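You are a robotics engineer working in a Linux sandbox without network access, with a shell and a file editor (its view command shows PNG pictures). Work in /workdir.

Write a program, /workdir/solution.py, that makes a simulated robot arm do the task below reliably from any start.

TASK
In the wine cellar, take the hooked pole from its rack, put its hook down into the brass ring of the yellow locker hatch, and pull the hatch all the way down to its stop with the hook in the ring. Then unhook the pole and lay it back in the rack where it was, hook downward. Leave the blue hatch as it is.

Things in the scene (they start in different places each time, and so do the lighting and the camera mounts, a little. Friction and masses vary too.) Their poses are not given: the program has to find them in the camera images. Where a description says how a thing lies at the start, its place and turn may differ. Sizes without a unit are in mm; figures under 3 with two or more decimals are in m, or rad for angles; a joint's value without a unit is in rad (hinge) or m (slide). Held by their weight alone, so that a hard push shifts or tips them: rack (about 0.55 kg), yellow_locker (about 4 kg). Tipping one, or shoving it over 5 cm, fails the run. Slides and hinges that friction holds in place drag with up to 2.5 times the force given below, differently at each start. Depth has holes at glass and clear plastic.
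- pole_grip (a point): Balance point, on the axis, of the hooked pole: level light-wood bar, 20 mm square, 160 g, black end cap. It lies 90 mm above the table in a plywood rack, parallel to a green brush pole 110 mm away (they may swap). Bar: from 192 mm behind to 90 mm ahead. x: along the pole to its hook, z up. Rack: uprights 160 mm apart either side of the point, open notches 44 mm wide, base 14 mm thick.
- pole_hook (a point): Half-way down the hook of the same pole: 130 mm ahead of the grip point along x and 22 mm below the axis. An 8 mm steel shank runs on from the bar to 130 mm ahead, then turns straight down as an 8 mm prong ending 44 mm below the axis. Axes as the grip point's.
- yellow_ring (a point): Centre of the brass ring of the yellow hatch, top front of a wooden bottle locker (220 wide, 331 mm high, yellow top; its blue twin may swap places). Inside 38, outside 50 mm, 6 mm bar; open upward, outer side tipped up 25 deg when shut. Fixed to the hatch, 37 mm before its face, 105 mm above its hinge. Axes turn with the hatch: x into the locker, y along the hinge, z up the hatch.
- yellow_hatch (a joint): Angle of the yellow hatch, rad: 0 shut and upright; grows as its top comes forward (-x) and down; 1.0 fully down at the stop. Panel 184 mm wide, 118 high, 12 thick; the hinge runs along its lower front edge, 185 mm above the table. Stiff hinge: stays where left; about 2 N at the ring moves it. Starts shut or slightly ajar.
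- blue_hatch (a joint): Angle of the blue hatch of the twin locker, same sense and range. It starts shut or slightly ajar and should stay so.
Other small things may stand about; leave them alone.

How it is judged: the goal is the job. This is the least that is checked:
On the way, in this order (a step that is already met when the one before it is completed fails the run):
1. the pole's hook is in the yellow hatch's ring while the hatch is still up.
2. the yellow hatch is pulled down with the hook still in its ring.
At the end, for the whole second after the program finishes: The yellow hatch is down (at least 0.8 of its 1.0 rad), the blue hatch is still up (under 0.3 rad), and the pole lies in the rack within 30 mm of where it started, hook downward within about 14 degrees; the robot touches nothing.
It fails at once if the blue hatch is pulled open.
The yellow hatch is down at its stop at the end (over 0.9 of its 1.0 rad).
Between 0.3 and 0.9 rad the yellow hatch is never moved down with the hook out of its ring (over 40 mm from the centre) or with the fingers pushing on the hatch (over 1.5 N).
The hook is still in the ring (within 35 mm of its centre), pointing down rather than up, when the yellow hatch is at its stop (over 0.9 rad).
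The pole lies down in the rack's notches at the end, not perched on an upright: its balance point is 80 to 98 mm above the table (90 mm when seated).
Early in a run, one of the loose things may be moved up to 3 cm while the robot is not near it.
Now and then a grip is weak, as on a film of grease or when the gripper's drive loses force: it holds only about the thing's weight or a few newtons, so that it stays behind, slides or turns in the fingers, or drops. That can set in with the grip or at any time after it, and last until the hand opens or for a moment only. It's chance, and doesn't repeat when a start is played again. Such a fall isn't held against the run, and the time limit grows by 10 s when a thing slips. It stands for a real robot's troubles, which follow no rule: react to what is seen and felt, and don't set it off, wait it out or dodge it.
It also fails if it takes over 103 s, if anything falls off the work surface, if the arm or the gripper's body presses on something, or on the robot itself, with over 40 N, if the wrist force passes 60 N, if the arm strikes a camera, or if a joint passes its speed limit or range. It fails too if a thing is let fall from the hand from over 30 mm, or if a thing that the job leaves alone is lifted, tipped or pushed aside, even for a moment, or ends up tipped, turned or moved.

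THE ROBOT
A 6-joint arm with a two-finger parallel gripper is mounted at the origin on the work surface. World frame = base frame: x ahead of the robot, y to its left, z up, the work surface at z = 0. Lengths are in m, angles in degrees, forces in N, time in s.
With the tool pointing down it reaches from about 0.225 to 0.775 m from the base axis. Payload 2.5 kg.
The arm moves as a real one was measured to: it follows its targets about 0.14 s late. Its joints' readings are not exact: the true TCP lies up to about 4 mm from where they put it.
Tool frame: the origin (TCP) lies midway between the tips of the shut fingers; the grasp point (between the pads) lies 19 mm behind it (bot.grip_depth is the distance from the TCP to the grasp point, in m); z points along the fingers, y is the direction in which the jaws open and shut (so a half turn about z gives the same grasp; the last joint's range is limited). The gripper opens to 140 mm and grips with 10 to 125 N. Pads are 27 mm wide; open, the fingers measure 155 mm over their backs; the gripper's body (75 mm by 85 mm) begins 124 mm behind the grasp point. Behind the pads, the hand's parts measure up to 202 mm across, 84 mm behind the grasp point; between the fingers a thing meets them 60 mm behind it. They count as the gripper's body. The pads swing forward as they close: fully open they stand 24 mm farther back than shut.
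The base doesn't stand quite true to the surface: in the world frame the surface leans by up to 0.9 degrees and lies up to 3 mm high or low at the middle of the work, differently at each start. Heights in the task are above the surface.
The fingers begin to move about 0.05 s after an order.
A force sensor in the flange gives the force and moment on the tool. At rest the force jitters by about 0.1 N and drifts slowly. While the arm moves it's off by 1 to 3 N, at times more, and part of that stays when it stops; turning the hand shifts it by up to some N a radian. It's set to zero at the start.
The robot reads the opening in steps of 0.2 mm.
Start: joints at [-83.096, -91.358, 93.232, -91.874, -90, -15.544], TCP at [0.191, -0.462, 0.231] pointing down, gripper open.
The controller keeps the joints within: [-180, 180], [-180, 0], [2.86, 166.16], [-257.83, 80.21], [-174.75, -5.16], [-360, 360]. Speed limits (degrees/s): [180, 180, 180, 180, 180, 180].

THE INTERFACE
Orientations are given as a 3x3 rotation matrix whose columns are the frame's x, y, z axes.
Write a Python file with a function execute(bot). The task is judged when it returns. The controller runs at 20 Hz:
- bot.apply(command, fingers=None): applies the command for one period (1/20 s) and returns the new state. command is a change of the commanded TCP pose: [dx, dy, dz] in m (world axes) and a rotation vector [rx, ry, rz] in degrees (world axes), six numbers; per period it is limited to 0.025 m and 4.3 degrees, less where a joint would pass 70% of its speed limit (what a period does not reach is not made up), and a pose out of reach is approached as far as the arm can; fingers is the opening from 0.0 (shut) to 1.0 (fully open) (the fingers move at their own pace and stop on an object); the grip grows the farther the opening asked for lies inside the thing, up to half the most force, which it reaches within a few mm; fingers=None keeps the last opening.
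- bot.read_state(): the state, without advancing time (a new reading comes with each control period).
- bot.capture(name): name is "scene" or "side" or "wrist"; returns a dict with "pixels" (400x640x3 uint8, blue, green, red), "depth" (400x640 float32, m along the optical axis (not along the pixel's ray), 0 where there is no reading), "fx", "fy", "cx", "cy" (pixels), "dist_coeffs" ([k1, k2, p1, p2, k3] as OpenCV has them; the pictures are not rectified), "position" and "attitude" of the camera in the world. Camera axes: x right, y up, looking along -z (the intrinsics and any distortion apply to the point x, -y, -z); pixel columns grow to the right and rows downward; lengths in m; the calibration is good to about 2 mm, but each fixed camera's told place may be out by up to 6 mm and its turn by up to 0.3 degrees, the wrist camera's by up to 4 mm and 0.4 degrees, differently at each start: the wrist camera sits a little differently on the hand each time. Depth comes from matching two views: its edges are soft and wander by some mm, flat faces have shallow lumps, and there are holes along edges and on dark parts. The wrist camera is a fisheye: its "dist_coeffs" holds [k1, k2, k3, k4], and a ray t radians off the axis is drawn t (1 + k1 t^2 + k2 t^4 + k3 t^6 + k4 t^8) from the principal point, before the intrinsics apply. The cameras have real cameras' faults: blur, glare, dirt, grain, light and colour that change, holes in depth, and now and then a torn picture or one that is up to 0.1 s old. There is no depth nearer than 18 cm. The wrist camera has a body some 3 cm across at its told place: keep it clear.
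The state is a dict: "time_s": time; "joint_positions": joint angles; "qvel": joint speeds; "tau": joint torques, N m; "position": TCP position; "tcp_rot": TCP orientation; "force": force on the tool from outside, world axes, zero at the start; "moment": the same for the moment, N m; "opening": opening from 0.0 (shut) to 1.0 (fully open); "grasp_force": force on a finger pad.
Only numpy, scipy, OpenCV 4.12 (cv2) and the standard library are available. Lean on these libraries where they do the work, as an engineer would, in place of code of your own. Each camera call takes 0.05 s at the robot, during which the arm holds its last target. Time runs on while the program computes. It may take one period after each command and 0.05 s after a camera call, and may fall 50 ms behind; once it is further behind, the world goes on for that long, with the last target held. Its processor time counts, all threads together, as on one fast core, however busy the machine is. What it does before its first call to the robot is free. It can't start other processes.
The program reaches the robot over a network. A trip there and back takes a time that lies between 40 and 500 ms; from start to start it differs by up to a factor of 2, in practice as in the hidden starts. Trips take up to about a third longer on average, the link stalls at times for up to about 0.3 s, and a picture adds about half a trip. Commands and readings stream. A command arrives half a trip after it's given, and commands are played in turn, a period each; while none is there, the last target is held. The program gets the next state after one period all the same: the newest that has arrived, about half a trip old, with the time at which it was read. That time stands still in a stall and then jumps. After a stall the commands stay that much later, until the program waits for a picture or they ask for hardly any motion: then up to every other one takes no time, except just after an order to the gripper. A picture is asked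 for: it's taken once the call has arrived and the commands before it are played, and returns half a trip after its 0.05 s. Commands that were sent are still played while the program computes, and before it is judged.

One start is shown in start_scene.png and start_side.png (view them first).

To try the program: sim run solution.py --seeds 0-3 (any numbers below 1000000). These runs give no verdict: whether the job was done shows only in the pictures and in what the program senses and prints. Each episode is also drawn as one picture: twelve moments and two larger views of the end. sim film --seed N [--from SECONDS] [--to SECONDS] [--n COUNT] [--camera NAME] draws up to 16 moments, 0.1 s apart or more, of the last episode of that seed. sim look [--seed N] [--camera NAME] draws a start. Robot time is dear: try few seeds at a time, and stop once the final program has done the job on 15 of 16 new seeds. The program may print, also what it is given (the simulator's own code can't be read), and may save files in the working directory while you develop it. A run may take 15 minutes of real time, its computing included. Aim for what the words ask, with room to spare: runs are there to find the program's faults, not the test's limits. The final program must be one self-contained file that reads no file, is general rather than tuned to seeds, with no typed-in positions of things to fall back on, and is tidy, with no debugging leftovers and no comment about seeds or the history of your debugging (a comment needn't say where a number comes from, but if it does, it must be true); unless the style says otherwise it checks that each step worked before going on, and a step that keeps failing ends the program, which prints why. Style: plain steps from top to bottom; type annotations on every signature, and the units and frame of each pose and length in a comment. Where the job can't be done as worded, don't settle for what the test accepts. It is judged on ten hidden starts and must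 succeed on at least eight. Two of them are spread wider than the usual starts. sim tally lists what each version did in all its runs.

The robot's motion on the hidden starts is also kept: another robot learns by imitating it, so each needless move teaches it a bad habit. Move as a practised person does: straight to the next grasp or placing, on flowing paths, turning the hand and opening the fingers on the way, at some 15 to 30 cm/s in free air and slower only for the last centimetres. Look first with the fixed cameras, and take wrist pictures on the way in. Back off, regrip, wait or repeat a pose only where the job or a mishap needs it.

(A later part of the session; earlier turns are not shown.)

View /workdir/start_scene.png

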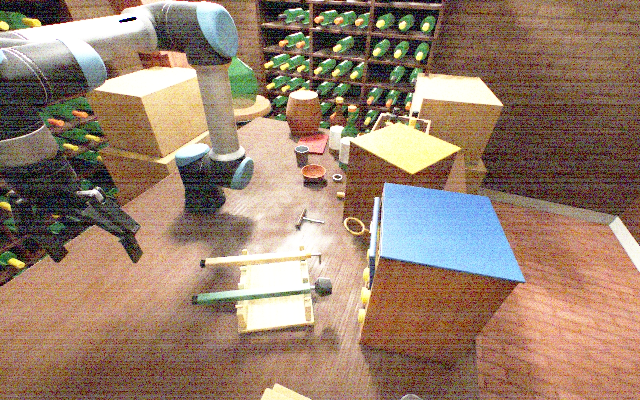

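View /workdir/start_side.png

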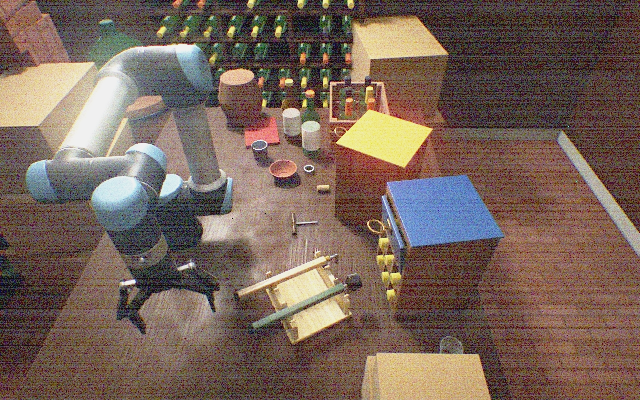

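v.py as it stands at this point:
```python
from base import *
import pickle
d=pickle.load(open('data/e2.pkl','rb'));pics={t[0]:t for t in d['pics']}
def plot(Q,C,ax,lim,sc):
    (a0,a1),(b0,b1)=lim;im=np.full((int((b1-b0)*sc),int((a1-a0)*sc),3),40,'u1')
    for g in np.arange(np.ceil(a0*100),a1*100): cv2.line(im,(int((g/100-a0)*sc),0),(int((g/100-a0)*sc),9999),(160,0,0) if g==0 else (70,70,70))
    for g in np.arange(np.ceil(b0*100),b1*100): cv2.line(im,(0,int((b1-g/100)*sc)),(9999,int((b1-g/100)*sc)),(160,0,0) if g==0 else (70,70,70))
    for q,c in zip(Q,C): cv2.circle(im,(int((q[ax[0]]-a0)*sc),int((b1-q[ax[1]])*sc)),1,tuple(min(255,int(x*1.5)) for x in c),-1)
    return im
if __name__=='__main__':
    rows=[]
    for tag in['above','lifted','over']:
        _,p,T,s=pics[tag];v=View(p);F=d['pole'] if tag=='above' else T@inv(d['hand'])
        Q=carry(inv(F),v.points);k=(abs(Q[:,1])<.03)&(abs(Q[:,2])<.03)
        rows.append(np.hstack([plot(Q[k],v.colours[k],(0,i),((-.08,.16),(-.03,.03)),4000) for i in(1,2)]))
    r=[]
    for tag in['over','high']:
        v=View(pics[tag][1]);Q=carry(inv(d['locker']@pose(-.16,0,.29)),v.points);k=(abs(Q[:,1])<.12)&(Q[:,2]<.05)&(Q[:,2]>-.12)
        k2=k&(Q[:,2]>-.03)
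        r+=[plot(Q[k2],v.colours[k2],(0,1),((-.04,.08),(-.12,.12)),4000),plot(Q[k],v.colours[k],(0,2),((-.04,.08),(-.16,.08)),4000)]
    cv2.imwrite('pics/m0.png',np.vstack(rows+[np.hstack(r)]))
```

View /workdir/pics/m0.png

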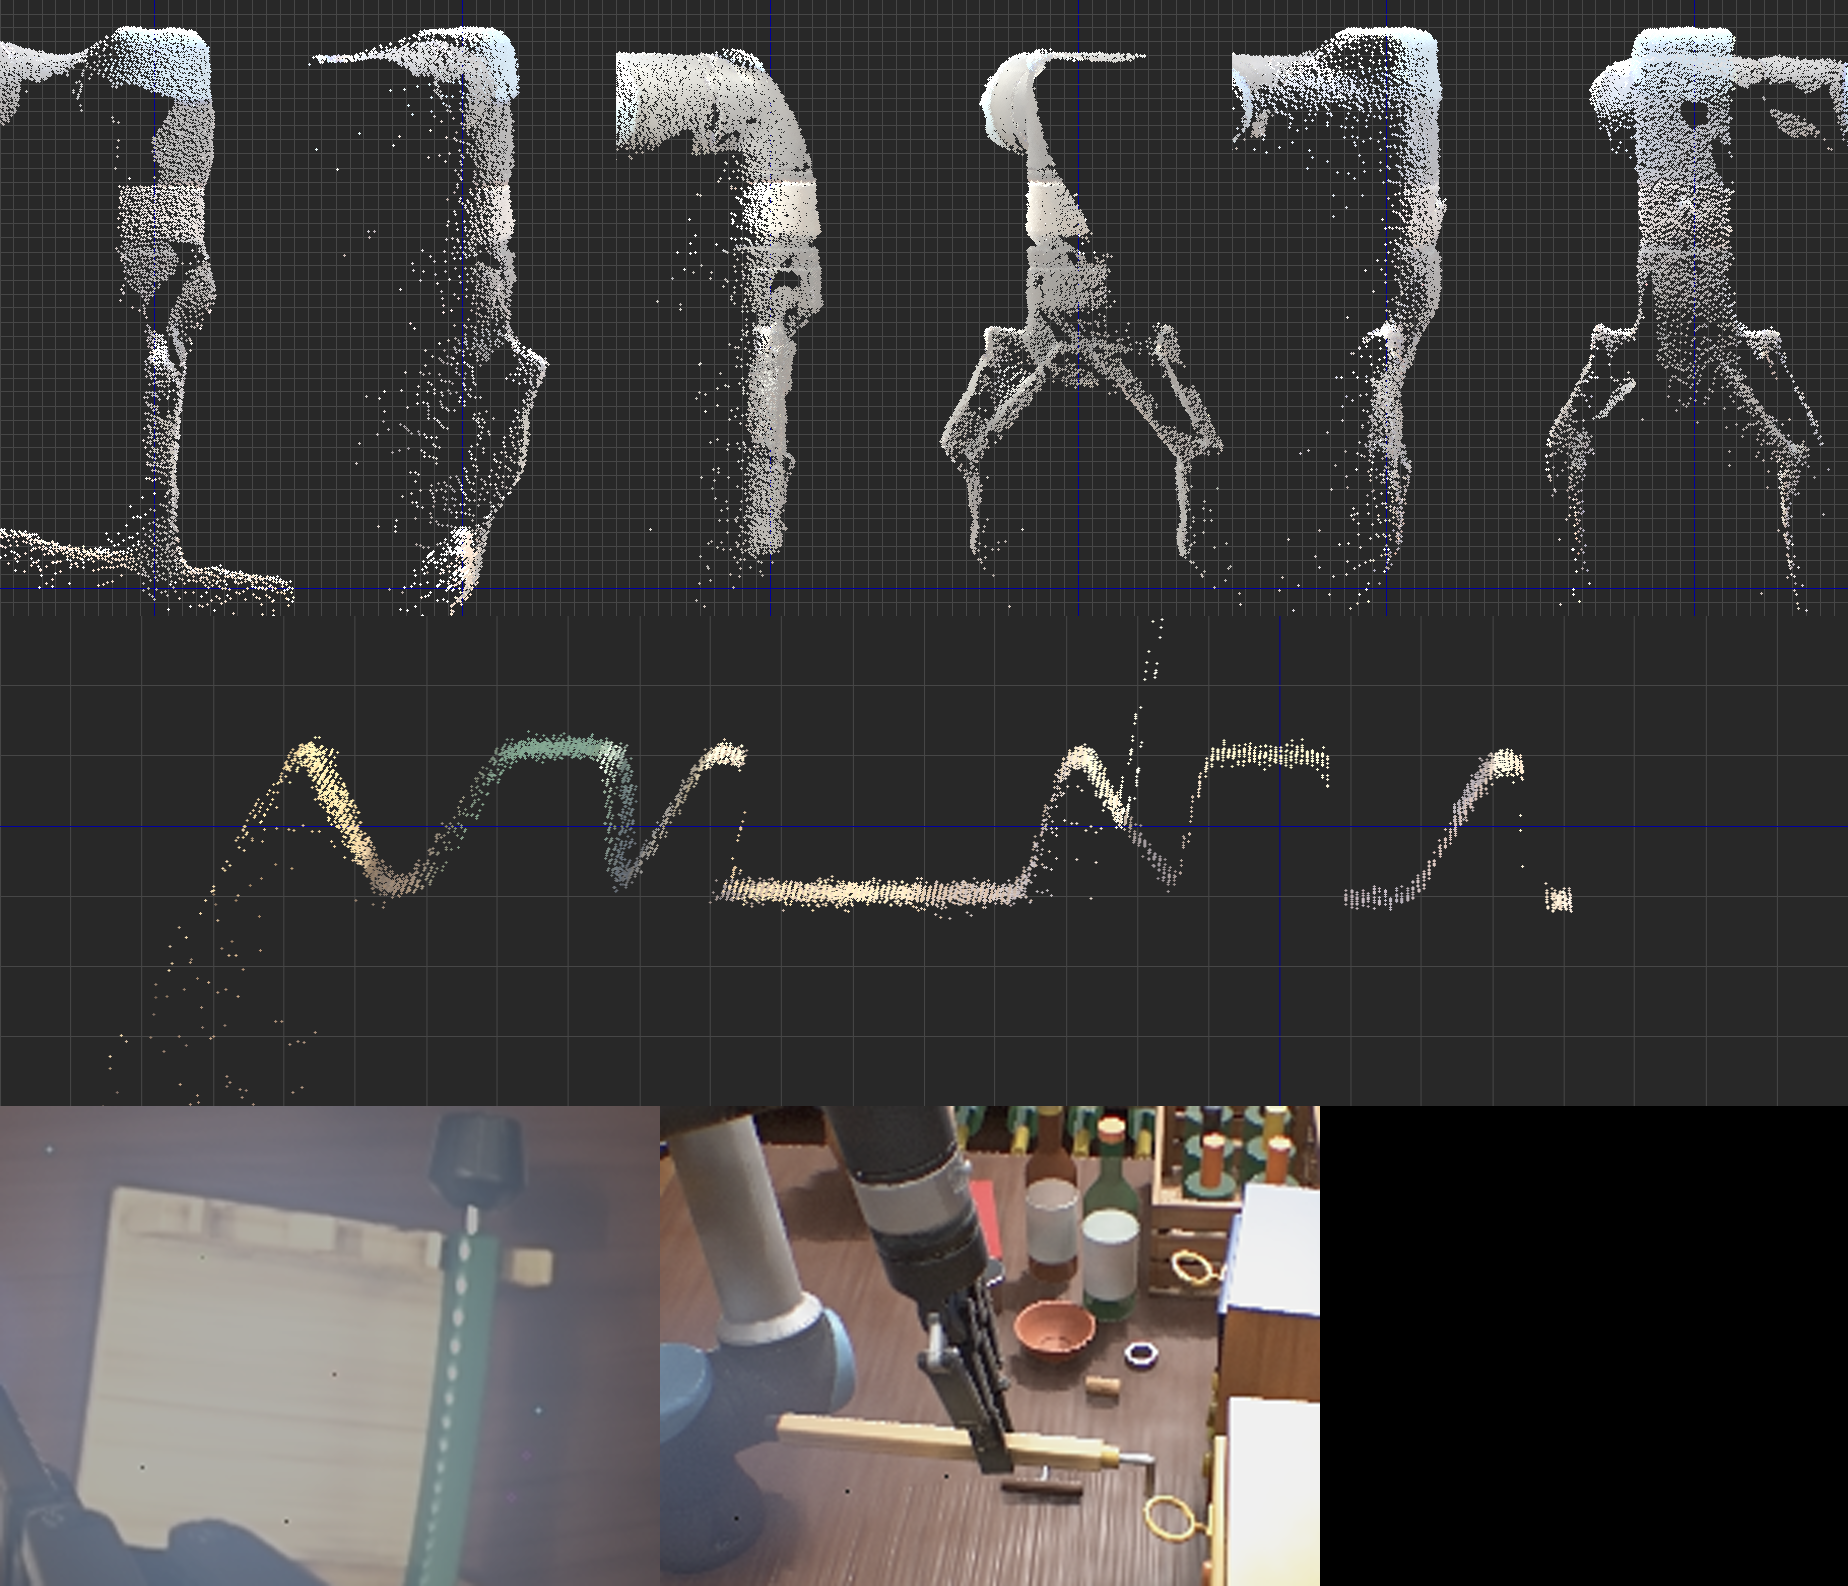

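```bash
cd /workdir; cat > solution.py <<'E'
"""Pull the yellow hatch down with the hooked pole, then lay the pole back in its rack.

Lengths are in m, angles in rad, forces in N and times in s.  A Pose is a 4x4 matrix.  The frames:
  world  the robot's base frame
  table  on the work surface under the base, z along the surface's normal
  pole   at the pole's balance point, x towards the hook, prong along -z
  rack   on the work surface under the rack's middle, x along the poles
  hinge  at the middle of a hatch's hinge, x into the locker, z up
  hand   the robot's tool frame; the wrist camera is on its +x side
"""
from __future__ import annotations

from dataclasses import dataclass
from typing import Any, Callable

import cv2
import numpy as np
from scipy.optimize import least_squares
from scipy.spatial import cKDTree
from scipy.spatial.transform import Rotation

cv2.setNumThreads(1)

Array = np.ndarray
Pose = np.ndarray
inv = np.linalg.inv

# Pole and rack, m.  Places along the pole are x in the pole frame.
BAR_HALF = 0.010
TAIL_X, BAR_END_X, FERRULE_END_X, HOOK_X = -0.192, 0.090, 0.105, 0.130
WIRE_RADIUS = 0.004
PRONG_LENGTH = 0.044
SEAT_HEIGHT = 0.090           # pole's axis above the table
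POLE_SPACING = 0.110
UPRIGHT_X = 0.080             # rack frame

# Locker, m and rad.
LOCKER_HALF, LOCKER_HEIGHT = 0.110, 0.331
HINGE_HEIGHT = 0.185
PANEL_HALF = np.array([0.006, 0.092, 0.059])   # half thickness, width and height
RING_X, RING_Z = -0.037, 0.105                 # ring's centre, hinge frame, hatch shut
RING_RADIUS, RING_BAR = 0.022, 0.003           # radius of the bar's centre line, and of the bar
RING_TILT = np.radians(25)
HATCH_STOP = 1.0

# Motion.
PERIOD = 0.05                                  # s
FAST, NEAR, SLOW = 0.28, 0.12, 0.06            # m/s
TURN_SPEED = 1.1                               # rad/s
FULL_OPENING, WIDE, AJAR = 0.140, 0.060, 0.045  # m between the pads
HAND_LEAN = np.radians(12)                     # leaning back brings the hook into the wrist picture
GRIP_DEPTH = 0.017                             # m from the TCP back to the pole's axis


class StepFailed(Exception):
    """A step did not work; the message says why."""


# ---------------------------------------------------------------- geometry

def pose(x: float = 0.0, y: float = 0.0, z: float = 0.0,
         yaw: float = 0.0, pitch: float = 0.0, roll: float = 0.0) -> Pose:
    """A shift (m) and turn (rad) in the parent frame; positive pitch tips +x down."""
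    result = np.eye(4)
    result[:3, :3] = Rotation.from_euler("ZYX", [yaw, pitch, roll]).as_matrix()
    result[:3, 3] = x, y, z
    return result


def apply(frame: Pose, points: Array) -> Array:
    """Points (..., 3; m) given in `frame`, expressed in its parent frame."""
    if points.size == 0:
        return points
    return cv2.transform(np.ascontiguousarray(points).reshape(-1, 1, 3), frame[:3]).reshape(points.shape)


def to_vector(target: Pose, origin: Pose) -> Array:
    """World position (m) of `target`, and its world rotation vector (rad) from `origin`."""
    return np.r_[target[:3, 3], Rotation.from_matrix(target[:3, :3] @ origin[:3, :3].T).as_rotvec()]


def to_poses(vectors: Array, origin: Pose) -> Array:
    """The inverse of to_vector, for (n, 6) vectors."""
    result = np.tile(np.eye(4), (len(vectors), 1, 1))
    result[:, :3, :3] = Rotation.from_rotvec(vectors[:, 3:]).as_matrix() @ origin[:3, :3]
    result[:, :3, 3] = vectors[:, :3]
    return result


def box_distance(points: Array, half: Array) -> Array:
    """Signed distance (m) of points, given in a box's frame, from that box."""
    over = np.abs(points) - half
    x, y, z = over[..., 0], over[..., 1], over[..., 2]
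    outside = np.sqrt(np.maximum(x, 0) ** 2 + np.maximum(y, 0) ** 2 + np.maximum(z, 0) ** 2)
    return outside + np.minimum(np.maximum(np.maximum(x, y), z), 0)


def pole_distance(points: Array) -> Array:
    """Distance (m) of pole-frame points from the pole."""
    bar = box_distance(points - [(TAIL_X + FERRULE_END_X) / 2, 0, 0],
                       np.array([(FERRULE_END_X - TAIL_X) / 2, BAR_HALF, BAR_HALF]))
    shank = box_distance(points - [HOOK_X - 0.015, 0, 0], np.array([0.015, 0, 0]))
    prong = box_distance(points - [HOOK_X, 0, -PRONG_LENGTH / 2], np.array([0, 0, PRONG_LENGTH / 2]))
    return np.minimum(bar, np.minimum(shank, prong) - WIRE_RADIUS)


def ring_pose(angle: float) -> Pose:
    """The ring in the hinge frame at a hatch angle; z is the ring's axis."""
    return pose(pitch=-angle) @ pose(RING_X, 0, RING_Z, pitch=RING_TILT)


def panel_pose(angle: float) -> Pose:
    """The middle of the hatch's panel in the hinge frame at a hatch angle."""
    return pose(pitch=-angle) @ pose(PANEL_HALF[0], 0, PANEL_HALF[2])


GRASP = pose(pitch=-HAND_LEAN) @ pose(z=-GRIP_DEPTH, roll=np.pi)   # hand in the pole frame


@dataclass
class Scene:
    """What is known of the things; every pose is in the world frame."""
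    table: Pose
    rack: Pose
    side: float               # +1 if the hooked pole's notch is on the rack's +y side, else -1
    home: Pose                # the hooked pole, seated
    yellow: Pose              # hinge frames
    blue: Pose
    angle: float              # of the yellow hatch, rad
    clutter: Array            # distance (m) from other tall things, on the table grid


# ---------------------------------------------------------------- pictures

class View:
    """One picture as world points (m) with their colours."""

    def __init__(self, picture: dict[str, Any]) -> None:
        self.matrix = np.array([[picture["fx"], 0, picture["cx"]], [0, picture["fy"], picture["cy"]], [0, 0, 1]])
        self.distortion = np.asarray(picture["dist_coeffs"], float)
        self.lens = cv2.fisheye if len(self.distortion) == 4 else cv2
        self.pose = np.eye(4)                              # camera in the world, OpenCV's axes
        self.pose[:3, :3] = np.asarray(picture["attitude"]) * [1, -1, -1]
        self.pose[:3, 3] = picture["position"]
        depth = picture["depth"]
        self.size = np.array(depth.shape[::-1])
        # The lens model is solved at every eighth pixel and interpolated.
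        coarse = np.dstack(np.meshgrid(*(np.arange(0.0, n + 1, 8) for n in self.size)))
        rays = self.lens.undistortPoints(coarse.reshape(-1, 1, 2), self.matrix, self.distortion)
        columns, rows = np.meshgrid(*(np.arange(n, dtype="f4") / 8 for n in self.size))
        rays = cv2.remap(rays.reshape(coarse.shape).astype("f4"), columns, rows, cv2.INTER_LINEAR)
        self.valid = depth > 0
        self.points = apply(self.pose, np.dstack([rays * depth[..., None], depth])[self.valid])
        self.colours = picture["pixels"][self.valid].astype("f4")

    def shows(self, point: Array) -> bool:
        """Whether a world point (m) lies within the picture and the range of its depth."""
        local = apply(inv(self.pose), point.reshape(1, 1, 3))
        pixel = self.lens.projectPoints(local, np.zeros(3), np.zeros(3), self.matrix, self.distortion)[0].ravel()
        return bool(local[0, 0, 2] > 0.183 and (pixel > 0).all() and (pixel < self.size).all())


GRID_HALF, GRID_CELL = 1.2, 0.005                          # the table grid, m


def cells(points: Array, half: float = GRID_HALF, cell: float = GRID_CELL) -> tuple[Array, Array]:
    """Indices of points (m) in a square x-y grid about their frame's origin."""
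    index = np.clip(np.floor((points[..., :2] + half) / cell).astype(int), 0, round(2 * half / cell) - 1)
    return index[..., 0], index[..., 1]


def footprint(points: Array, half: float = GRID_HALF, cell: float = GRID_CELL) -> Array:
    """The grid's cells that hold a point."""
    grid = np.zeros((round(2 * half / cell),) * 2, "u1")
    grid[cells(points[(np.abs(points[:, :2]) < half).all(1)], half, cell)] = 1
    return grid


def fit_table(view: View) -> Array:
    """The surface in a view as (a, b, c) of z = a x + b y + c, world frame."""
    points = view.points[::7]
    points = points[(np.hypot(points[:, 0], points[:, 1]) < 0.9) & (points[:, 0] > 0.1)]
    terms = np.c_[points[:, :2], np.ones(len(points))]
    plane = np.zeros(3)
    for band in (0.025, 0.010, 0.005, 0.004):
        near = np.abs(points[:, 2] - (terms * plane).sum(1)) < band
        if near.sum() < 500:
            raise StepFailed("the work surface is not seen")
        plane = np.linalg.lstsq(terms[near], points[near, 2], rcond=None)[0]
    return plane


def plane_pose(plane: Array) -> Pose:
    """The table frame, in the world, of a plane from fit_table."""
    return pose(z=plane[2], pitch=-plane[0], roll=plane[1])


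def find_lockers(points: Array, colours: Array) -> tuple[Pose, Pose]:
    """The yellow and the blue hinge frame from the lockers' square tops; all in the table frame."""
    level = (np.abs(points[:, 2] - LOCKER_HEIGHT) < 0.007) & (np.hypot(points[:, 0], points[:, 1]) < 1.15)
    points, colours = points[level], colours[level]
    grid = cv2.morphologyEx(footprint(points), cv2.MORPH_CLOSE, np.ones((3, 3)))
    count, labels, stats, _ = cv2.connectedComponentsWithStats(cv2.erode(grid, np.ones((7, 7))))
    tops = []
    for label in np.flatnonzero(stats[:, cv2.CC_STAT_AREA] > 300)[1:]:
        own = cv2.dilate((labels == label).astype("u1"), np.ones((9, 9)))[cells(points)] > 0
        (x, y), size, degrees = cv2.minAreaRect(points[own, :2].astype("f4"))
        misfit = np.abs(np.array(size) - 2 * LOCKER_HALF - 0.01).max()
        facing = 0.7 * np.arctan2(y, x)                    # the front is the side towards the robot
        yaw = facing + (np.radians(degrees) - facing + np.pi / 4) % (np.pi / 2) - np.pi / 4
        blue, green, red = colours[own].mean(0)
        if misfit < 0.04:
            tops.append((misfit, (red + green) / 2 - blue, pose(x, y, HINGE_HEIGHT, yaw) @ pose(-LOCKER_HALF)))
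    if len(tops) < 2:
        raise StepFailed("the two locker tops are not both seen")
    tops = sorted(sorted(tops, key=lambda top: top[0])[:2], key=lambda top: top[1])
    return tops[1][2], tops[0][2]


def match_outline(points: Array, template: Array, cell: float, reach: float, yaws: Array) -> tuple[Pose, float]:
    """Where a top-down template, centred on its origin, best covers points: (pose in their frame, score)."""
    half = cell * np.ceil(max(template.shape) / 2 + reach / cell)
    spare = (round(2 * half / cell) - np.array(template.shape)) // 2 - round(reach / cell)
    best, best_score = np.eye(4), -np.inf
    for yaw in yaws:
        grid = footprint(apply(pose(yaw=-yaw), points), half, cell).astype("f4")
        grid = grid[spare[0]:len(grid) - spare[0], spare[1]:len(grid) - spare[1]]
        _, score, _, corner = cv2.minMaxLoc(cv2.matchTemplate(grid, template, cv2.TM_CCORR))
        if score > best_score:
            x, y = (spare + corner[::-1] + np.array(template.shape) / 2) * cell - half
            best, best_score = pose(yaw=yaw) @ pose(x, y), score
    return best, best_score


def find_rack(points: Array, colours: Array) -> tuple[Pose, float]:
    """The rack's frame and the side that its hooked pole lies on; all in the table frame."""
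    height = points[:, 2]
    tall = cv2.dilate(footprint(points[(height > 0.135) & (height < 0.19)]), np.ones((5, 5)))
    level = (height > 0.07) & (height < 0.115) & (np.hypot(points[:, 0], points[:, 1]) < 0.9)
    level[level] = tall[cells(points[level])] == 0
    points, colours = points[level], colours[level]
    count, _, stats, centres = cv2.connectedComponentsWithStats(cv2.dilate(footprint(points), np.ones((3, 3))))
    if count < 2:
        raise StepFailed("the rack is not seen")
    rack = pose(*(centres[1 + np.argmax(stats[1:, cv2.CC_STAT_AREA])][::-1] * GRID_CELL - GRID_HALF))
    for cell, reach, yaws in ((0.008, 0.12, np.arange(-180, 180, 6)), (0.004, 0.016, np.arange(-5, 6))):
        x, y = np.meshgrid(*(cell * np.arange(-round(n / cell), round(n / cell) + 1) for n in (0.21, 0.11)),
                           indexing="ij")
        bars = (np.abs(np.abs(y) - POLE_SPACING / 2) < 0.011) & (x > TAIL_X) & (x < BAR_END_X)
        uprights = (np.abs(np.abs(x) - UPRIGHT_X) < 0.009) & (np.abs(y) < 0.09)
        template = np.where(bars | uprights, 1, -0.3).astype("f4")
        found, score = match_outline(apply(inv(rack), points), template, cell, reach, np.radians(yaws))
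        rack = rack @ found
    if score < 0.3 * (template > 0).sum():
        raise StepFailed("the rack is not seen")
    x, y, z = apply(inv(rack), points).T
    on_bar = (np.abs(np.abs(y) - POLE_SPACING / 2) < 0.012) & (x > -0.18) & (x < 0.07) & (z > 0.085)
    greenness = colours[:, 1] - colours[:, 2]
    left, right = (np.median(greenness[on_bar & (y * side > 0)]) for side in (1, -1))
    return rack, 1.0 if left < right else -1.0


def map_clutter(points: Array, known: list[tuple[Array, float]]) -> Array:
    """Distance (m) on the table grid from tall things outside the `known` (centre, radius) circles."""
    points = points[(points[:, 2] > 0.125) & (points[:, 2] < 0.45)]
    for centre, radius in known:
        points = points[np.hypot(*(points[:, :2] - centre[:2]).T) > radius]
    counts = np.zeros((round(2 * GRID_HALF / GRID_CELL),) * 2, "f4")
    np.add.at(counts, cells(points), 1)
    free = (counts == 0) | (cv2.boxFilter(counts, -1, (3, 3), normalize=False) < 20)
    return cv2.distanceTransform(free.astype("u1"), cv2.DIST_L2, 3) * GRID_CELL


def best_strip(along: Array, across: Array, width: float, reach: float, angles: Array) -> tuple[float, float]:
    """The angle (rad) and offset (m, within `reach`) of the straight strip that holds most points."""
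    edges = np.arange(-reach - width, reach + width, 0.0005)
    window = np.ones(round(width / 0.0005))
    scores = np.array([np.convolve(np.histogram(across * np.cos(angle) - along * np.sin(angle),
                                                len(edges) - 1, edges[[0, -1]])[0], window, "same")
                       for angle in angles])
    row, column = np.unravel_index(scores.argmax(), scores.shape)
    return float(angles[row]), float(edges[column])


def fit_top_face(view: View, points: Array, pole: Pose, start: float) -> tuple[Pose, bool]:
    """Refine a pole's world pose on the world `points` of its top face, from x = `start` (m) on.

    Also tells whether the hook's end was in view, without which the place along the pole is only a bound.
    """
    local = apply(inv(pole), points)
    local = local[(np.abs(local[:, 1]) < 0.014) & (np.abs(local[:, 2] - 0.006) < 0.009) & (local[:, 0] > start)]
    if len(local) < 200:
        raise StepFailed("the pole is not seen")
    for _ in range(2):
        # Slide the stepped top line of bar, ferrule and shank along the points.
        x, y, z = local[np.abs(local[:, 1] - np.median(local[:, 1])) < 0.003].T
        shifts = np.arange(-0.09, 0.13, 0.0005)
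        along = x - shifts[:, None]
        top = np.select([along < FERRULE_END_X, along < HOOK_X + 0.002], [BAR_HALF - 0.0005, 0.0035], np.inf)
        scores = (np.abs(z - top) < 0.003).sum(1)
        shift = shifts[np.argmax(scores >= scores.max() - 2)]
        x, y, z = local[(local[:, 0] < shift + BAR_END_X - 0.002) & (np.abs(local[:, 2] - BAR_HALF) < 0.003)].T
        if len(x) < 150:
            raise StepFailed("the pole is not seen")
        (slope, lift), (drift, offset) = np.polyfit(x, z - BAR_HALF, 1), np.polyfit(x, y, 1)
        step = pose(0, offset, lift, drift, -slope)
        pole, local = pole @ step, apply(inv(step), local)
    pole = pole @ pose(shift)
    return pole, view.shows(apply(pole, np.array([FERRULE_END_X + 0.008, 0, WIRE_RADIUS])))


def find_resting_pole(view: View, guess: Pose) -> Pose:
    """The world pose of the pole that rests within a few cm of `guess`, from a wrist view."""
    x, y, z = apply(inv(guess), view.points).T
    near = (np.abs(y) < 0.06) & (x > -0.12) & (x < 0.07) & (np.abs(z - BAR_HALF) < 0.009)
    if near.sum() < 400:
        raise StepFailed("the pole is not where it was expected")
    yaw, offset = best_strip(x[near], y[near], 2 * BAR_HALF, 0.05, np.radians(np.arange(-15, 15.1, 0.5)))
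    near &= np.abs(y * np.cos(yaw) - x * np.sin(yaw) - offset) < BAR_HALF
    guess = guess @ pose(yaw=yaw) @ pose(0, offset, np.median(z[near]) - BAR_HALF)
    pole, whole = fit_top_face(view, view.points, guess, -0.03)
    if not whole:
        raise StepFailed("the pole's hook is not in view")
    return pole


def find_held_pole(view: View, hand: Pose) -> tuple[Pose, bool]:
    """The world pose of the pole between the fingers, and whether its hook's end was in view."""
    local = apply(inv(hand), view.points)
    ahead = (local[:, 0] > 0.02) & (np.abs(local[:, 1]) < 0.02) & (np.linalg.norm(local, axis=1) < 0.19)
    points, guess = view.points[ahead], hand @ inv(GRASP)
    x, y, z = apply(inv(guess), points).T
    near = (np.hypot(x, z) < 0.085) & (np.abs(y) < 0.012)
    if near.sum() < 200:
        raise StepFailed("the pole is not seen in the hand")
    rise, offset = best_strip(x[near][::3], z[near][::3] - BAR_HALF, 0.003, 0.03, np.radians(np.arange(-70, 50)))
    return fit_top_face(view, points, guess @ pose(z=BAR_HALF, pitch=-rise) @ pose(z=offset - BAR_HALF), -0.03)


def find_hatch(view: View, pole: Pose, hinge: Pose, angles: Array, reach: float) -> tuple[Pose, float]:
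    """The hinge frame (world) and angle of a hatch whose hinge is within `reach` (m) of `hinge`."""
    local = apply(inv(hinge), view.points)
    near = box_distance(local - [-0.05, 0, 0.06], np.array([0.09, 0.09, 0.07])) < reach + 0.005
    local = local[near][pole_distance(apply(inv(pole), view.points[near])) > 0.005]
    if len(local) < 60:
        raise StepFailed("the yellow ring is not seen")

    # Search for the ring's top side.
    turns = np.linspace(0, 2 * np.pi, 16, endpoint=False)
    circle = np.c_[RING_RADIUS * np.cos(turns), RING_RADIUS * np.sin(turns), np.full(16, 0.002)]
    steps = np.arange(-reach, reach + 0.001, 0.004)
    shifts = np.stack(np.meshgrid(steps, steps, [-0.003, 0.003]), -1).reshape(-1, 1, 3)
    trials = np.array([apply(ring_pose(angle), circle) + shifts for angle in angles])
    gaps = cKDTree(local, balanced_tree=False).query(trials, k=[4], distance_upper_bound=0.006)[0][..., 0]
    scores = np.maximum(0.006 - gaps, 0).sum(-1)
    row, column = np.unravel_index(scores.argmax(), scores.shape)
    if np.isfinite(gaps[row, column]).sum() < 5:
        raise StepFailed("the yellow ring is not seen")

    # Fit ring and panel together: x, y, z and yaw of the hinge frame, and the hatch's angle.
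    def ring_gaps(values: Array, points: Array) -> Array:
        x, y, z = apply(inv(pose(*values[:4]) @ ring_pose(values[4])), points).T
        return np.hypot(np.hypot(x, y) - RING_RADIUS, z - 0.002)

    def panel_gaps(values: Array, points: Array) -> Array:
        return box_distance(apply(inv(pose(*values[:4]) @ panel_pose(values[4])), points), PANEL_HALF)

    def misfit(values: Array, ring: Array, panel: Array) -> Array:
        prior = values[:4] / [reach, reach, 0.01, 4 * reach] * 0.003
        return np.r_[ring_gaps(values, ring), panel_gaps(values, panel), prior]

    values, local = np.r_[shifts[column, 0], 0, angles[row]], local.astype(float)
    for band in (0.008, 0.005):
        x, y, z = np.abs(apply(inv(pose(*values[:4]) @ panel_pose(values[4])), local)).T
        panel = local[(x < PANEL_HALF[0] + band) & (y > 0.025) & (y < 0.075) & (z < 0.05)
                      & (panel_gaps(values, local) > -0.004)]
        ring = local[ring_gaps(values, local) < band]
        ring, panel = ring[::len(ring) // 200 + 1], panel[::len(panel) // 150 + 1]
        values = least_squares(misfit, values, args=(ring, panel), loss="soft_l1", f_scale=0.003,
                               x_scale=[1, 1, 1, 10, 10], max_nfev=12).x
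    return hinge @ pose(*values[:4]), float(values[4])


def rack_outline(view: View, rack: Pose, pole: Pose) -> Array:
    """Rack-frame points (m) of the uprights' tops and the brush pole, without the hooked pole."""
    local = apply(inv(rack), view.points)
    near = box_distance(local - [0, 0, 0.095], np.array([0.19, 0.15, 0.022])) < 0
    return local[near][pole_distance(apply(inv(pole), view.points[near])) > 0.008]


def rack_shift(before: Array, now: Array) -> Pose:
    """How the rack has moved, in its own frame, between two of its outlines."""
    if min(len(before), len(now)) < 500:
        raise StepFailed("the rack is not seen")
    shift = np.eye(4)
    for cell, reach, yaws in ((0.005, 0.04, np.arange(-12, 13, 3)), (0.002, 0.006, np.arange(-2, 2.1, 1))):
        template = cv2.GaussianBlur(footprint(before, 0.19, cell).astype("f4"), (3, 3), 0) - 0.2
        shift = shift @ match_outline(apply(inv(shift), now), template, cell, reach, np.radians(yaws))[0]
    return shift


# ---------------------------------------------------------------- clearance

def body_spheres(opening: float, held: Pose | None) -> Array:
    """Spheres (x, y, z, radius; m, hand frame) that cover the hand and the pole `held` in it (hand frame)."""
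    half = opening / 2
    finger = [(half + 0.003, -0.012, 0.013), (half + 0.004, -0.045, 0.015), (half + 0.016, -0.08, 0.018),
              (half / 2 + 0.033, -0.12, 0.018), (0.046, -0.16, 0.02)]
    spheres = [(0, side * y, z, radius) for y, z, radius in finger for side in (-1, 1)]
    spheres += [(0, 0, z, 0.043) for z in (-0.18, -0.23, -0.28, -0.34)] + [(0.07, -0.016, -0.224, 0.025)]
    if held is not None:
        axis = [(x, 0, 0) for x in np.linspace(TAIL_X + 0.005, 0.095, 11)]
        hook = [(HOOK_X, 0, z) for z in (0, -0.02, -0.04)]
        spheres += [(*point, 0.012) for point in apply(held, np.array(axis))]
        spheres += [(*point, 0.005) for point in apply(held, np.array(hook))]
    return np.array(spheres)


def obstacles(scene: Scene, angle: float) -> list[tuple[Pose, Array, float]]:
    """Boxes to keep clear of with the yellow hatch at `angle`: (world pose, half sizes, margin; m)."""
    boxes = []
    for hinge, opened in ((scene.yellow, angle), (scene.blue, 0.08)):
        boxes += [(hinge @ pose(LOCKER_HALF - 0.005, 0, LOCKER_HEIGHT / 2 - HINGE_HEIGHT),
                   np.array([LOCKER_HALF + 0.005, LOCKER_HALF, LOCKER_HEIGHT / 2]), 0.03),
                  (hinge @ panel_pose(opened), PANEL_HALF, 0.03),
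                  (hinge @ ring_pose(opened), np.array([0.023, 0.023, RING_BAR]), 0.03)]
    brush = scene.rack @ pose(0, -scene.side * POLE_SPACING / 2, SEAT_HEIGHT)
    boxes += [(scene.rack @ pose(x, 0, 0.05), np.array([0.007, 0.095, 0.05]), 0.014) for x in (-UPRIGHT_X, UPRIGHT_X)]
    boxes += [(brush @ pose(-0.045), np.array([0.147, BAR_HALF, BAR_HALF]), 0.02),
              (brush @ pose(0.12), np.array([0.022, 0.025, 0.025]), 0.02)]
    return boxes


def crowding(hands: Array, spheres: Array, scene: Scene, angle: float) -> Array:
    """For each world hand pose, the summed squares (m^2) by which the body comes too near to anything."""
    centres = (np.einsum("nij,sj->nsi", hands[:, :3, :3], spheres[:, :3]) + hands[:, None, :3, 3]).astype("f4")
    radii = spheres[:, 3]
    low, high = centres.min((0, 1)), centres.max((0, 1))
    total = np.maximum(0.04 + radii - scene.clutter[cells(centres)], 0) ** 2 * (centres[..., 2] < 0.45)
    for frame, half, margin in obstacles(scene, angle):
        if box_distance(frame[:3, 3] - (low + high) / 2, (high - low) / 2) < np.linalg.norm(half) + 0.08:
            total += np.maximum(margin + radii - box_distance(apply(inv(frame), centres), half.astype("f4")), 0) ** 2

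    # The robot's own shoulder: a drum that sticks out to the left of the base's axis and turns with the arm.
    wrist = hands[:, :2, 3] - 0.33 * hands[:, :2, 2]
    radius = np.hypot(*wrist.T)
    pan = (np.arctan2(wrist[:, 1], wrist[:, 0]) - np.arcsin(np.minimum(0.133 / radius, 1)))[:, None]
    ahead = centres[..., 0] * np.cos(pan) + centres[..., 1] * np.sin(pan)
    left = centres[..., 1] * np.cos(pan) - centres[..., 0] * np.sin(pan)
    total += np.maximum(0.10 + radii - np.hypot(ahead, left - np.clip(left, 0, 0.15)), 0) ** 2
    return total.sum(1) + np.maximum(0.21 - radius, 0) ** 2


def path_crowding(paths: Array, origin: Pose, spheres: Array, scene: Scene, angle: float, samples: int) -> Array:
    """Mean crowding along each of (paths, corners, 6) polylines, given as to_vector from `origin`."""
    share = np.linspace(0, 1, samples)[:, None]
    points = paths[:, :-1, None] * (1 - share) + paths[:, 1:, None] * share
    return crowding(to_poses(points.reshape(-1, 6), origin), spheres, scene, angle).reshape(len(paths), -1).mean(1)


def clearest(options: list[list[Pose]], spheres: Array, scene: Scene, angle: float) -> int:
    """The index of the first of some paths of world hand poses that is about as clear as any."""
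    origin = options[0][0]
    paths = np.array([[to_vector(hand, origin) for hand in path] for path in options])
    scores = path_crowding(paths, origin, spheres, scene, angle, 4)
    return int(np.argmax(scores <= 1.15 * scores.min() + 1e-5))


def route(start: Pose, goal: Pose, spheres: Array, scene: Scene) -> list[tuple[Pose, float]]:
    """Legs (world hand pose, speed) of a short, clear way to `goal`: straight, or bent at two corners."""
    straight = np.linspace(to_vector(start, start), to_vector(goal, start), 4)
    best, spread, random = straight, np.array([0.06, 0.06, 0.05]), np.random.default_rng(0)
    if path_crowding(best[None], start, spheres, scene, scene.angle, 8)[0] > 1e-6:
        for _ in range(6):
            paths = np.tile(best, (30, 1, 1))
            paths[1:, 1:3, :3] += random.normal(size=(29, 2, 3)) * spread
            paths[1:, 1:3, 2] = np.maximum(paths[1:, 1:3, 2], min(straight[[0, -1], 2]))
            lengths = (np.diff(paths[..., :3], axis=1) ** 2).sum((1, 2))
            best = paths[np.argmin(lengths + 1500 * path_crowding(paths, start, spheres, scene, scene.angle, 7))]
            spread *= 0.7
    return [(hand, FAST) for hand in to_poses(best[1:], start)]


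# ---------------------------------------------------------------- the arm

class Arm:
    """Streams smooth paths of world hand poses to the robot."""

    def __init__(self, bot: Any) -> None:
        self.bot = bot
        self.state = bot.read_state()
        self.target = np.eye(4)                            # the commanded hand pose, world frame
        self.target[:3, :3], self.target[:3, 3] = self.state["tcp_rot"], self.state["position"]

    @property
    def opening(self) -> float:
        """The gap between the pads, m."""
        return self.state["opening"] * FULL_OPENING

    def step(self, target: Pose, opening: float | None = None) -> None:
        """Command a world hand pose, and a gap between the pads (m), for one period."""
        turn = np.degrees(to_vector(target, self.target)[3:])
        fingers = None if opening is None else opening / FULL_OPENING
        self.state = self.bot.apply(np.r_[target[:3, 3] - self.target[:3, 3], turn], fingers)
        self.target = target

    def move(self, legs: list[tuple[Pose, float]], opening: float | None = None,
             stop: Callable[[], bool] | None = None) -> bool:
        """Flow through legs of (world hand pose, speed in m/s); False if `stop` cut the move short."""
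        origin = self.target
        corners = np.array([to_vector(hand, origin) for hand in [origin] + [leg[0] for leg in legs]])
        steps = np.diff(corners, axis=0)
        durations = np.maximum(np.linalg.norm(steps[:, :3], axis=1) / [leg[1] for leg in legs],
                               np.linalg.norm(steps[:, 3:], axis=1) / TURN_SPEED)
        times = np.r_[0, np.cumsum(durations + 1e-4)]
        window = np.hanning(10)[1:-1]                      # rounds the corners, the start and the stop
        ticks = PERIOD * np.arange(2 - len(window), np.ceil(times[-1] / PERIOD) + len(window))
        path = np.column_stack([np.convolve(np.interp(ticks, times, axis), window / window.sum(), "valid")
                                for axis in corners.T])
        for target in to_poses(path, origin):
            self.step(target, opening)
            if stop is not None and stop():
                return False
        return True

    def work_fingers(self, opening: float, done: Callable[[], bool]) -> None:
        """Order a gap between the pads (m) and stand until `done`, for 1.5 s at most."""
        for _ in range(30):
            self.step(self.target, opening)
            if done():
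                return

    def look(self) -> View:
        """A wrist picture, once the lagging arm has caught up with its target."""
        for _ in range(3):
            self.step(self.target)
        view = View(self.bot.capture("wrist"))
        self.state = self.bot.read_state()
        return view
E
cat > steps.py <<'E'


# ---------------------------------------------------------------- the steps

def survey(arm: Arm) -> Scene:
    """Find the surface, the lockers and the rack with the fixed cameras."""
    views = [View(arm.bot.capture(name)) for name in ("scene", "side")]
    planes = [fit_table(view) for view in views]
    points = np.vstack([apply(inv(plane_pose(plane)), view.points) for plane, view in zip(planes, views)])
    colours = np.vstack([view.colours for view in views])
    yellow, blue = find_lockers(points, colours)
    rack, side = find_rack(points, colours)
    known = [(np.zeros(2), 0.26), (arm.target[:3, 3], 0.16), (rack[:3, 3], 0.2)]
    known += [((hinge @ pose(0.09))[:3, 3], 0.2) for hinge in (yellow, blue)]
    table = plane_pose(np.mean(planes, axis=0))
    home = table @ rack @ pose(0, side * POLE_SPACING / 2, SEAT_HEIGHT)
    return Scene(table, table @ rack, side, home, table @ yellow, table @ blue, 0.05, map_clutter(points, known))


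def level_with(frame: Pose, table: Pose) -> Pose:
    """A world pose turned so that its z is the table's normal."""
    local = inv(table) @ frame
    return table @ pose(*local[:3, 3], np.arctan2(local[1, 0], local[0, 0]))


def seat_approach(seat: Pose, held: Pose, scene: Scene) -> list[Pose]:
    """World hand poses from above the rack down to the pole's `seat`, rolled if a hatch is in the way."""
    options = []
    for roll in np.radians([0, 10, -10, 18, -18, 26, -26]):
        rise = BAR_HALF * (np.cos(roll) + abs(np.sin(roll)) - 1)
        for x, y in ((0, 0), (0, -0.03), (0, 0.03), (-0.02, 0)):
            options.append([seat @ pose(x * share, y * share, z + rise, roll=roll) @ inv(held)
                            for share, z in ((1, 0.065), (0, 0.03), (0, 0))])
    return options[clearest(options, body_spheres(AJAR, held)[:15], scene, scene.angle)]


def hook_hand(hinge: Pose, bend: Array, swing: float, held: Pose) -> Pose:
    """The world hand pose that puts the level pole's bend at `bend` (m, hinge frame), yawed by `swing`."""
    return hinge @ pose(*bend, swing) @ pose(-HOOK_X) @ inv(held)


def pulling_bend(angle: float) -> Array:
    """Where the hook's bend goes (m, hinge frame) to have the hatch at `angle`.

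    The prong pulls the ring's outer bar at first.  As the ring comes to move downward the shank takes over,
    and the prong is let into the ring's middle so that it cannot drag the locker.
    """
    touch = WIRE_RADIUS + RING_BAR
    play_x, play_z = np.interp(angle, [0.5, 1.0], [0, 0.007]), np.interp(angle, [0.1, 0.55], [0.004, 0])
    return apply(ring_pose(angle), np.array([-RING_RADIUS, 0, 0])) + [touch + play_x, 0, touch + play_z]


def execute(bot: Any) -> None:
    arm = Arm(bot)
    scene = survey(arm)
    empty = body_spheres(WIDE, None)
    options = [[scene.home @ pose(x, y, z) @ GRASP, scene.home @ pose(z=0.03) @ GRASP]
               for x, y, z in ((0, 0, .11), (0, -.03, .11), (0, .03, .11), (-.02, -.05, .11), (-.02, .05, .11))]
    above = options[clearest(options, empty, scene, scene.angle)][0]
    arm.move(route(arm.target, above, empty, scene), WIDE)
    view = arm.look()
    pole = level_with(find_resting_pole(view, scene.home), scene.table)
    print('home', (inv(scene.home) @ pole)[:3, 3])
    rise = pose(z=(inv(scene.home) @ pole)[2, 3])
    scene.yellow, scene.blue, scene.table = rise @ scene.yellow, rise @ scene.blue, rise @ scene.table
    scene.home, scene.rack = pole, pole @ pose(0, -scene.side * POLE_SPACING / 2, -SEAT_HEIGHT)
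    outline = rack_outline(view, scene.rack, pole)
    arm.move([(pole @ pose(z=0.03) @ GRASP, FAST), (pole @ GRASP, NEAR)], AJAR)
    arm.work_fingers(0, lambda: arm.state['grasp_force'] > 30)
    held = inv(GRASP)
    swings = np.radians([0, 6, -6, 12, -12, 18, -18, 24, -24, 30, -30])
    options = [[hook_hand(scene.yellow, pulling_bend(a), s, held) for a in (0.5, 1.0)] for s in swings]
    swing = swings[clearest(options, body_spheres(0.02, held)[:-4], scene, 0.0)]
    lookout = hook_hand(scene.yellow, ring_pose(scene.angle)[:3, 3] + [0, -0.045, 0.1], swing, held)
    lifted = pole @ pose(z=0.03) @ GRASP
    arm.move([(lifted, NEAR)] + route(lifted, lookout, body_spheres(0.02, held), scene))
    view = arm.look()
    pole, whole = find_held_pole(view, arm.target)
    held = inv(arm.target) @ pole
    print('held', whole, to_vector(GRASP @ held, np.eye(4)).round(4), 'swing', swing)
    hinge, scene.angle = find_hatch(view, pole, scene.yellow, np.array([0.0, 0.08, 0.16]), 0.044)
    print('hatch', to_vector(inv(scene.yellow) @ hinge, np.eye(4)).round(4), scene.angle)
    scene.yellow = hinge
    start = pulling_bend(scene.angle)
    entry = start + [0.011, 0, 0]
    legs = [(entry + [0, 0, 0.058], FAST), (entry + [0, 0, 0.003], NEAR)]
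    legs += [(pulling_bend(a), 0.09) for a in np.linspace(scene.angle, 0.92, 12)]
    legs += [(pulling_bend(HATCH_STOP) - [0, 0, 0.003], 0.025)]
    arm.move([(hook_hand(hinge, bend, swing, held), speed) for bend, speed in legs])
    view = arm.look()
    pole, whole = find_held_pole(view, arm.target)
    held = inv(arm.target) @ pole
    print('held', whole, to_vector(GRASP @ held, np.eye(4)).round(4))
    try:
        h2, a2 = find_hatch(view, pole, hinge, np.arange(0, 1.05, 0.04), 0.002)
        print('hatch', to_vector(inv(hinge) @ h2, np.eye(4)).round(4), a2)
    except StepFailed as e: print(e)
    scene.angle = 1.0
    end = pulling_bend(1.0)
    legs = [(end + [0, 0, 0.03], NEAR), (end + [-0.004, 0, 0.052], NEAR), (end + [-0.02, 0, 0.075], FAST)]
    legs = [(hook_hand(hinge, bend, swing, held), speed) for bend, speed in legs]
    way = seat_approach(scene.home, held, scene)
    arm.move(legs + route(legs[-1][0], way[0], body_spheres(0.02, held), scene))
    view = arm.look()
    arm.bot.capture('side')
    pole, whole = find_held_pole(view, arm.target)
    held = inv(arm.target) @ pole
    print('held', whole, to_vector(GRASP @ held, np.eye(4)).round(4))
    shift = rack_shift(outline, rack_outline(view, scene.rack, pole))
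    print('rack', to_vector(shift, np.eye(4)).round(4))
    way = seat_approach(scene.home @ pose(0.002, 0, 0.002), held, scene)
    arm.move([(way[1], NEAR), (way[2], SLOW)])
    arm.step(arm.target); arm.step(arm.target)
    arm.work_fingers(AJAR, lambda: arm.opening > 0.03)
    arm.move([(way[1], NEAR), (way[0], FAST)])
    view = arm.look()
    print('end', to_vector(inv(scene.home) @ find_resting_pole(view, scene.home), np.eye(4)).round(4))
E
cp solution.py core.py
cat > wrap.py <<'E'

import pickle as _pk, time as _tm, traceback as _tb
class _Rec:
    def __init__(s,bot): s.b=bot;s.pics=[];s.log=[];s.grip_depth=bot.grip_depth;s.s0=bot.read_state()
    def read_state(s): return s.b.read_state()
    def apply(s,c,fingers=None):
        st=s.b.apply(c,fingers);s.log.append((np.array(c),fingers,st));return st
    def capture(s,n):
        p=s.b.capture(n);st=s.b.read_state();s.pics.append((f"{len(s.pics)}{n}{st['time_s']:.1f}",p,len(s.log),st));return p
_exec=execute
def execute(bot):
    r=_Rec(bot)
    try: _exec(r)
    except Exception: print(_tb.format_exc())
    finally:
        name=f'data/r{_tm.time_ns()}.pkl';print('SAVED',name)
        _pk.dump({'pics':r.pics,'log':r.log,'s0':r.s0},open(name,'wb'))
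E
cat > run.sh <<'E'
#!/bin/bash
# run.sh tag seeds [extra file]
cd /workdir; cat solution.py $3 wrap.py > dev.py
sim run dev.py --seeds $2 > logs/$1_$2.log 2>&1
python3 - <<P
import re,os
t=open('logs/$1_$2.log').read()
for b in re.split(r'(?m)^(?=seed \d+:)',t):
    m=re.match(r'seed (\d+)',b);n=re.search(r'SAVED (\S+)',b)
    if m and n: os.rename(n[1],f'data/$1_{m[1]}.pkl')
print(t)
P
E
chmod +x run.sh; mkdir -p logs; cat core.py steps.py > solution.py
cat > t.py <<'E'
from solution import *
import pickle,time,lib
np.set_printoptions(precision=4,suppress=True,linewidth=200)
class B:
    def __init__(s,d): s.d=d
    def read_state(s): return s.d['state']
    def capture(s,n): return s.d[n][0]
for sd in lib.S:
    t=time.process_time();arm=Arm(B(lib.load(sd)));sc=survey(arm);t1=time.process_time()
    held=inv(GRASP);sp=body_spheres(.02,held)
    swings = np.radians([0, 6, -6, 12, -12, 18, -18, 24, -24, 30, -30])
    options = [[hook_hand(sc.yellow, pulling_bend(a), s, held) for a in (0.5, 1.0)] for s in swings]
    swing = swings[clearest(options, sp[:-4], sc, 0.0)]
    lookout = hook_hand(sc.yellow, ring_pose(sc.angle)[:3, 3] + [0, -0.045, 0.1], swing, held)
    lifted = sc.home @ pose(z=0.03) @ GRASP
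    r=route(lifted,lookout,sp,sc);t2=time.process_time()
    sc.angle=1.
    way=seat_approach(sc.home,held,sc);a=hook_hand(sc.yellow,pulling_bend(1.)+[-.02,0,.075],swing,held)
    r2=route(a,way[0],sp,sc);t3=time.process_time()
    def clr(ps,ang):
        o=ps[0];v=np.array([to_vector(p,o) for p in ps]);v=np.vstack([np.linspace(a,b,15) for a,b in zip(v,v[1:])]);H=to_poses(v,o)
        c=np.einsum("nij,sj->nsi",H[:,:3,:3],sp[:,:3])+H[:,None,:3,3]
        return np.array([(box_distance(apply(inv(f),c),h)-sp[:,3]).min()*1e3 for f,h,m in obstacles(sc,ang)]).round().astype(int)
    print(sd,np.round([t1-t,t2-t1,t3-t2],2),sc.home[:3,3],sc.side,'swing',swing,'way',to_vector(inv(sc.home)@way[0]@held,np.eye(4)))
    print('   out',np.array([lifted[:3,3]]+[x[0][:3,3] for x in r]).round(2).tolist(),clr([lifted]+[x[0] for x in r],.05))
    print('   back',np.array([a[:3,3]]+[x[0][:3,3] for x in r2]).round(2).tolist(),clr([a]+[x[0] for x in r2],1.),clr(way,1.)[:6])
d=pickle.load(open('data/e2.pkl','rb'));pics={t[0]:t for t in d['pics']}
E=np.eye(4)
for tag in['above','end']:
    t=time.process_time();print(tag,to_vector(inv(d['pole'])@find_resting_pole(View(pics[tag][1]),d['pole']@pose(.02,.02,.004,.1)),E),time.process_time()-t)
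for tag in['grasped','lifted','near','over','high','back']:
    t=time.process_time();v=View(pics[tag][1]);T=pics[tag][2];p,w=find_held_pole(v,T);print(tag,w,to_vector(d['hand']@inv(T)@p,E),time.process_time()-t)
    if tag=='over':
        t=time.process_time();H=d['locker']@pose(-.11,0,.185);h,a=find_hatch(v,p,H,np.array([0,.08,.16]),.044);print(to_vector(inv(H)@h,E),a,time.process_time()-t)
rack=d['pole']@pose(0,-.055,-.09);t=time.process_time()
print(to_vector(rack_shift(rack_outline(View(pics['above'][1]),rack,d['pole']),rack_outline(v,rack@pose(.02,-.01,0,.05),p)),E),time.process_time()-t)
E
python3 t.py
```

```text
0 [0.71 0.08 0.09] [ 0.4394 -0.3654  0.0906] -1.0 swing 0.0 way [ 0.     0.     0.065 -0.    -0.    -0.   ]
   out [[0.44, -0.36, 0.1], [0.43, -0.3, 0.2], [0.45, -0.18, 0.29], [0.51, -0.1, 0.37]] [ 29  38  46 176 199 238   8   9  67  62]
   back [[0.46, -0.01, 0.27], [0.37, -0.13, 0.25], [0.38, -0.27, 0.18], [0.44, -0.37, 0.14]] [103  30  28 137 153 166  43  34  55  36] [113 135 232 397 417 481]
1 [0.34 0.07 0.08] [ 0.5072 -0.2466  0.0898] 1.0 swing 0.0 way [-0.    -0.     0.065  0.    -0.    -0.   ]
   out [[0.51, -0.25, 0.1], [0.47, -0.16, 0.18], [0.42, -0.05, 0.26], [0.41, 0.05, 0.37]] [29 35 47 68 93 92  8  9 75 73]
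   back [[0.31, 0.07, 0.27], [0.33, -0.06, 0.24], [0.42, -0.15, 0.19], [0.51, -0.25, 0.14]] [118  30  28  68  83 112  43  30  87  80] [220 197 262  68  83  91]
2 [0.38 0.07 0.08] [ 0.336  -0.3555  0.0864] 1.0 swing 0.0 way [ 0.     0.     0.065 -0.     0.    -0.   ]
   out [[0.34, -0.36, 0.1], [0.36, -0.32, 0.19], [0.38, -0.29, 0.28], [0.41, -0.26, 0.37]] [ 30  41  36 305 325 395   8   9  75  73]
   back [[0.32, -0.21, 0.26], [0.3, -0.27, 0.25], [0.31, -0.32, 0.19], [0.34, -0.36, 0.13]] [103  30  28 288 305 356  43  39  87  80] [103 103 130 422 439 476]
3 [0.37 0.07 0.09] [ 0.4448 -0.4429  0.0817] -1.0 swing 0.0 way [-0.     0.     0.065 -0.    -0.     0.   ]
   out [[0.45, -0.44, 0.1], [0.4, -0.25, 0.23], [0.37, -0.01, 0.32], [0.4, 0.23, 0.36]] [31 53 52 62 68 31  8  9 43 16]
   back [[0.3, 0.27, 0.26], [0.33, 0.02, 0.23], [0.38, -0.23, 0.18], [0.45, -0.44, 0.13]] [118  29  29  91 104  85  43  40  35  15] [586 579 643 302 321 385]
4 [0.34 0.07 0.08] [ 0.3833 -0.2544  0.0969] 1.0 swing 0.0 way [ 0.    -0.     0.065 -0.    -0.     0.   ]
   out [[0.39, -0.25, 0.11], [0.44, -0.17, 0.2], [0.49, -0.09, 0.29], [0.54, -0.01, 0.38]] [ 31  44  47 143 169 219   8   9  75  73]
   back [[0.46, 0.06, 0.27], [0.43, -0.06, 0.25], [0.4, -0.15, 0.2], [0.39, -0.25, 0.15]] [118  30  27 103 120 144  43  41  87  80] [236 237 286 398 412 436]
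9 [0.32 0.08 0.01] [ 0.4026 -0.2594  0.0889] 1.0 swing 0.0 way [-0.    -0.     0.065 -0.     0.     0.   ]
   out [[0.41, -0.26, 0.1], [0.43, -0.13, 0.18], [0.46, 0.01, 0.26], [0.52, 0.16, 0.37]] [31 53 45 39 43 27  8  9 75 73]
   back [[0.42, 0.16, 0.26], [0.42, 0.02, 0.22], [0.41, -0.12, 0.18], [0.41, -0.26, 0.14]] [118  30  30  73  84  71  43  41  87  80] [410 375 408 114 138 223]
10 [0.28 0.04 0.05] [ 0.479  -0.153   0.0905] 1.0 swing 0.0 way [-0.    -0.     0.065  0.    -0.    -0.   ]
   out [[0.48, -0.15, 0.1], [0.48, -0.14, 0.19], [0.5, -0.15, 0.28], [0.53, -0.1, 0.37]] [ 31  44  29 226 250 331   8   9  75  73]
   back [[0.44, -0.06, 0.27], [0.38, -0.12, 0.23], [0.42, -0.15, 0.16], [0.48, -0.15, 0.14]] [ 95  30  28 207 225 291  43  26  87  80] [ 95  80  36 226 246 335]
11 [0.3  0.06 0.06] [ 0.4247 -0.2959  0.0906] 1.0 swing 0.0 way [ 0.     -0.      0.0684  0.4538 -0.      0.    ]
   out [[0.43, -0.3, 0.1], [0.4, -0.29, 0.18], [0.37, -0.27, 0.26], [0.38, -0.26, 0.37]] [ 29  36  34 240 261 312   8   9  75  73]
   back [[0.29, -0.22, 0.26], [0.3, -0.29, 0.24], [0.35, -0.31, 0.19], [0.43, -0.29, 0.14]] [ 52  29  27 256 270 299  46  40  80  83] [ 52  32  43 300 322 367]
above [-0.0059  0.0005 -0.0003 -0.     -0.0025 -0.007 ] 0.06364142000000061
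end [-0.0046 -0.0022 -0.0003  0.     -0.002   0.0065] 0.31729779899999944
grasped True [-0.0045 -0.0004 -0.0006 -0.     -0.0021 -0.0013] 0.6571141330000003
lifted True [-0.0055 -0.0003 -0.0012  0.     -0.0025  0.0025] 0.05622726999999994
near True [-0.005  -0.0012 -0.0015  0.     -0.0025  0.0039] 0.049157175000000386
over True [-0.005  -0.0001 -0.0009  0.     -0.002   0.0037] 0.09916704200000037
[ 0.0107  0.0072  0.0002 -0.      0.      0.0188] 0.09659592023222487 0.08294783300000041
high True [-0.005  -0.0004 -0.0013  0.     -0.0014  0.0058] 0.0533187100000001
back True [-0.0045  0.0001 -0.0006 -0.     -0.0022 -0.0024] 0.05437525999999959
[-0.0194  0.011   0.      0.      0.     -0.0524] 0.09667661199999955
```

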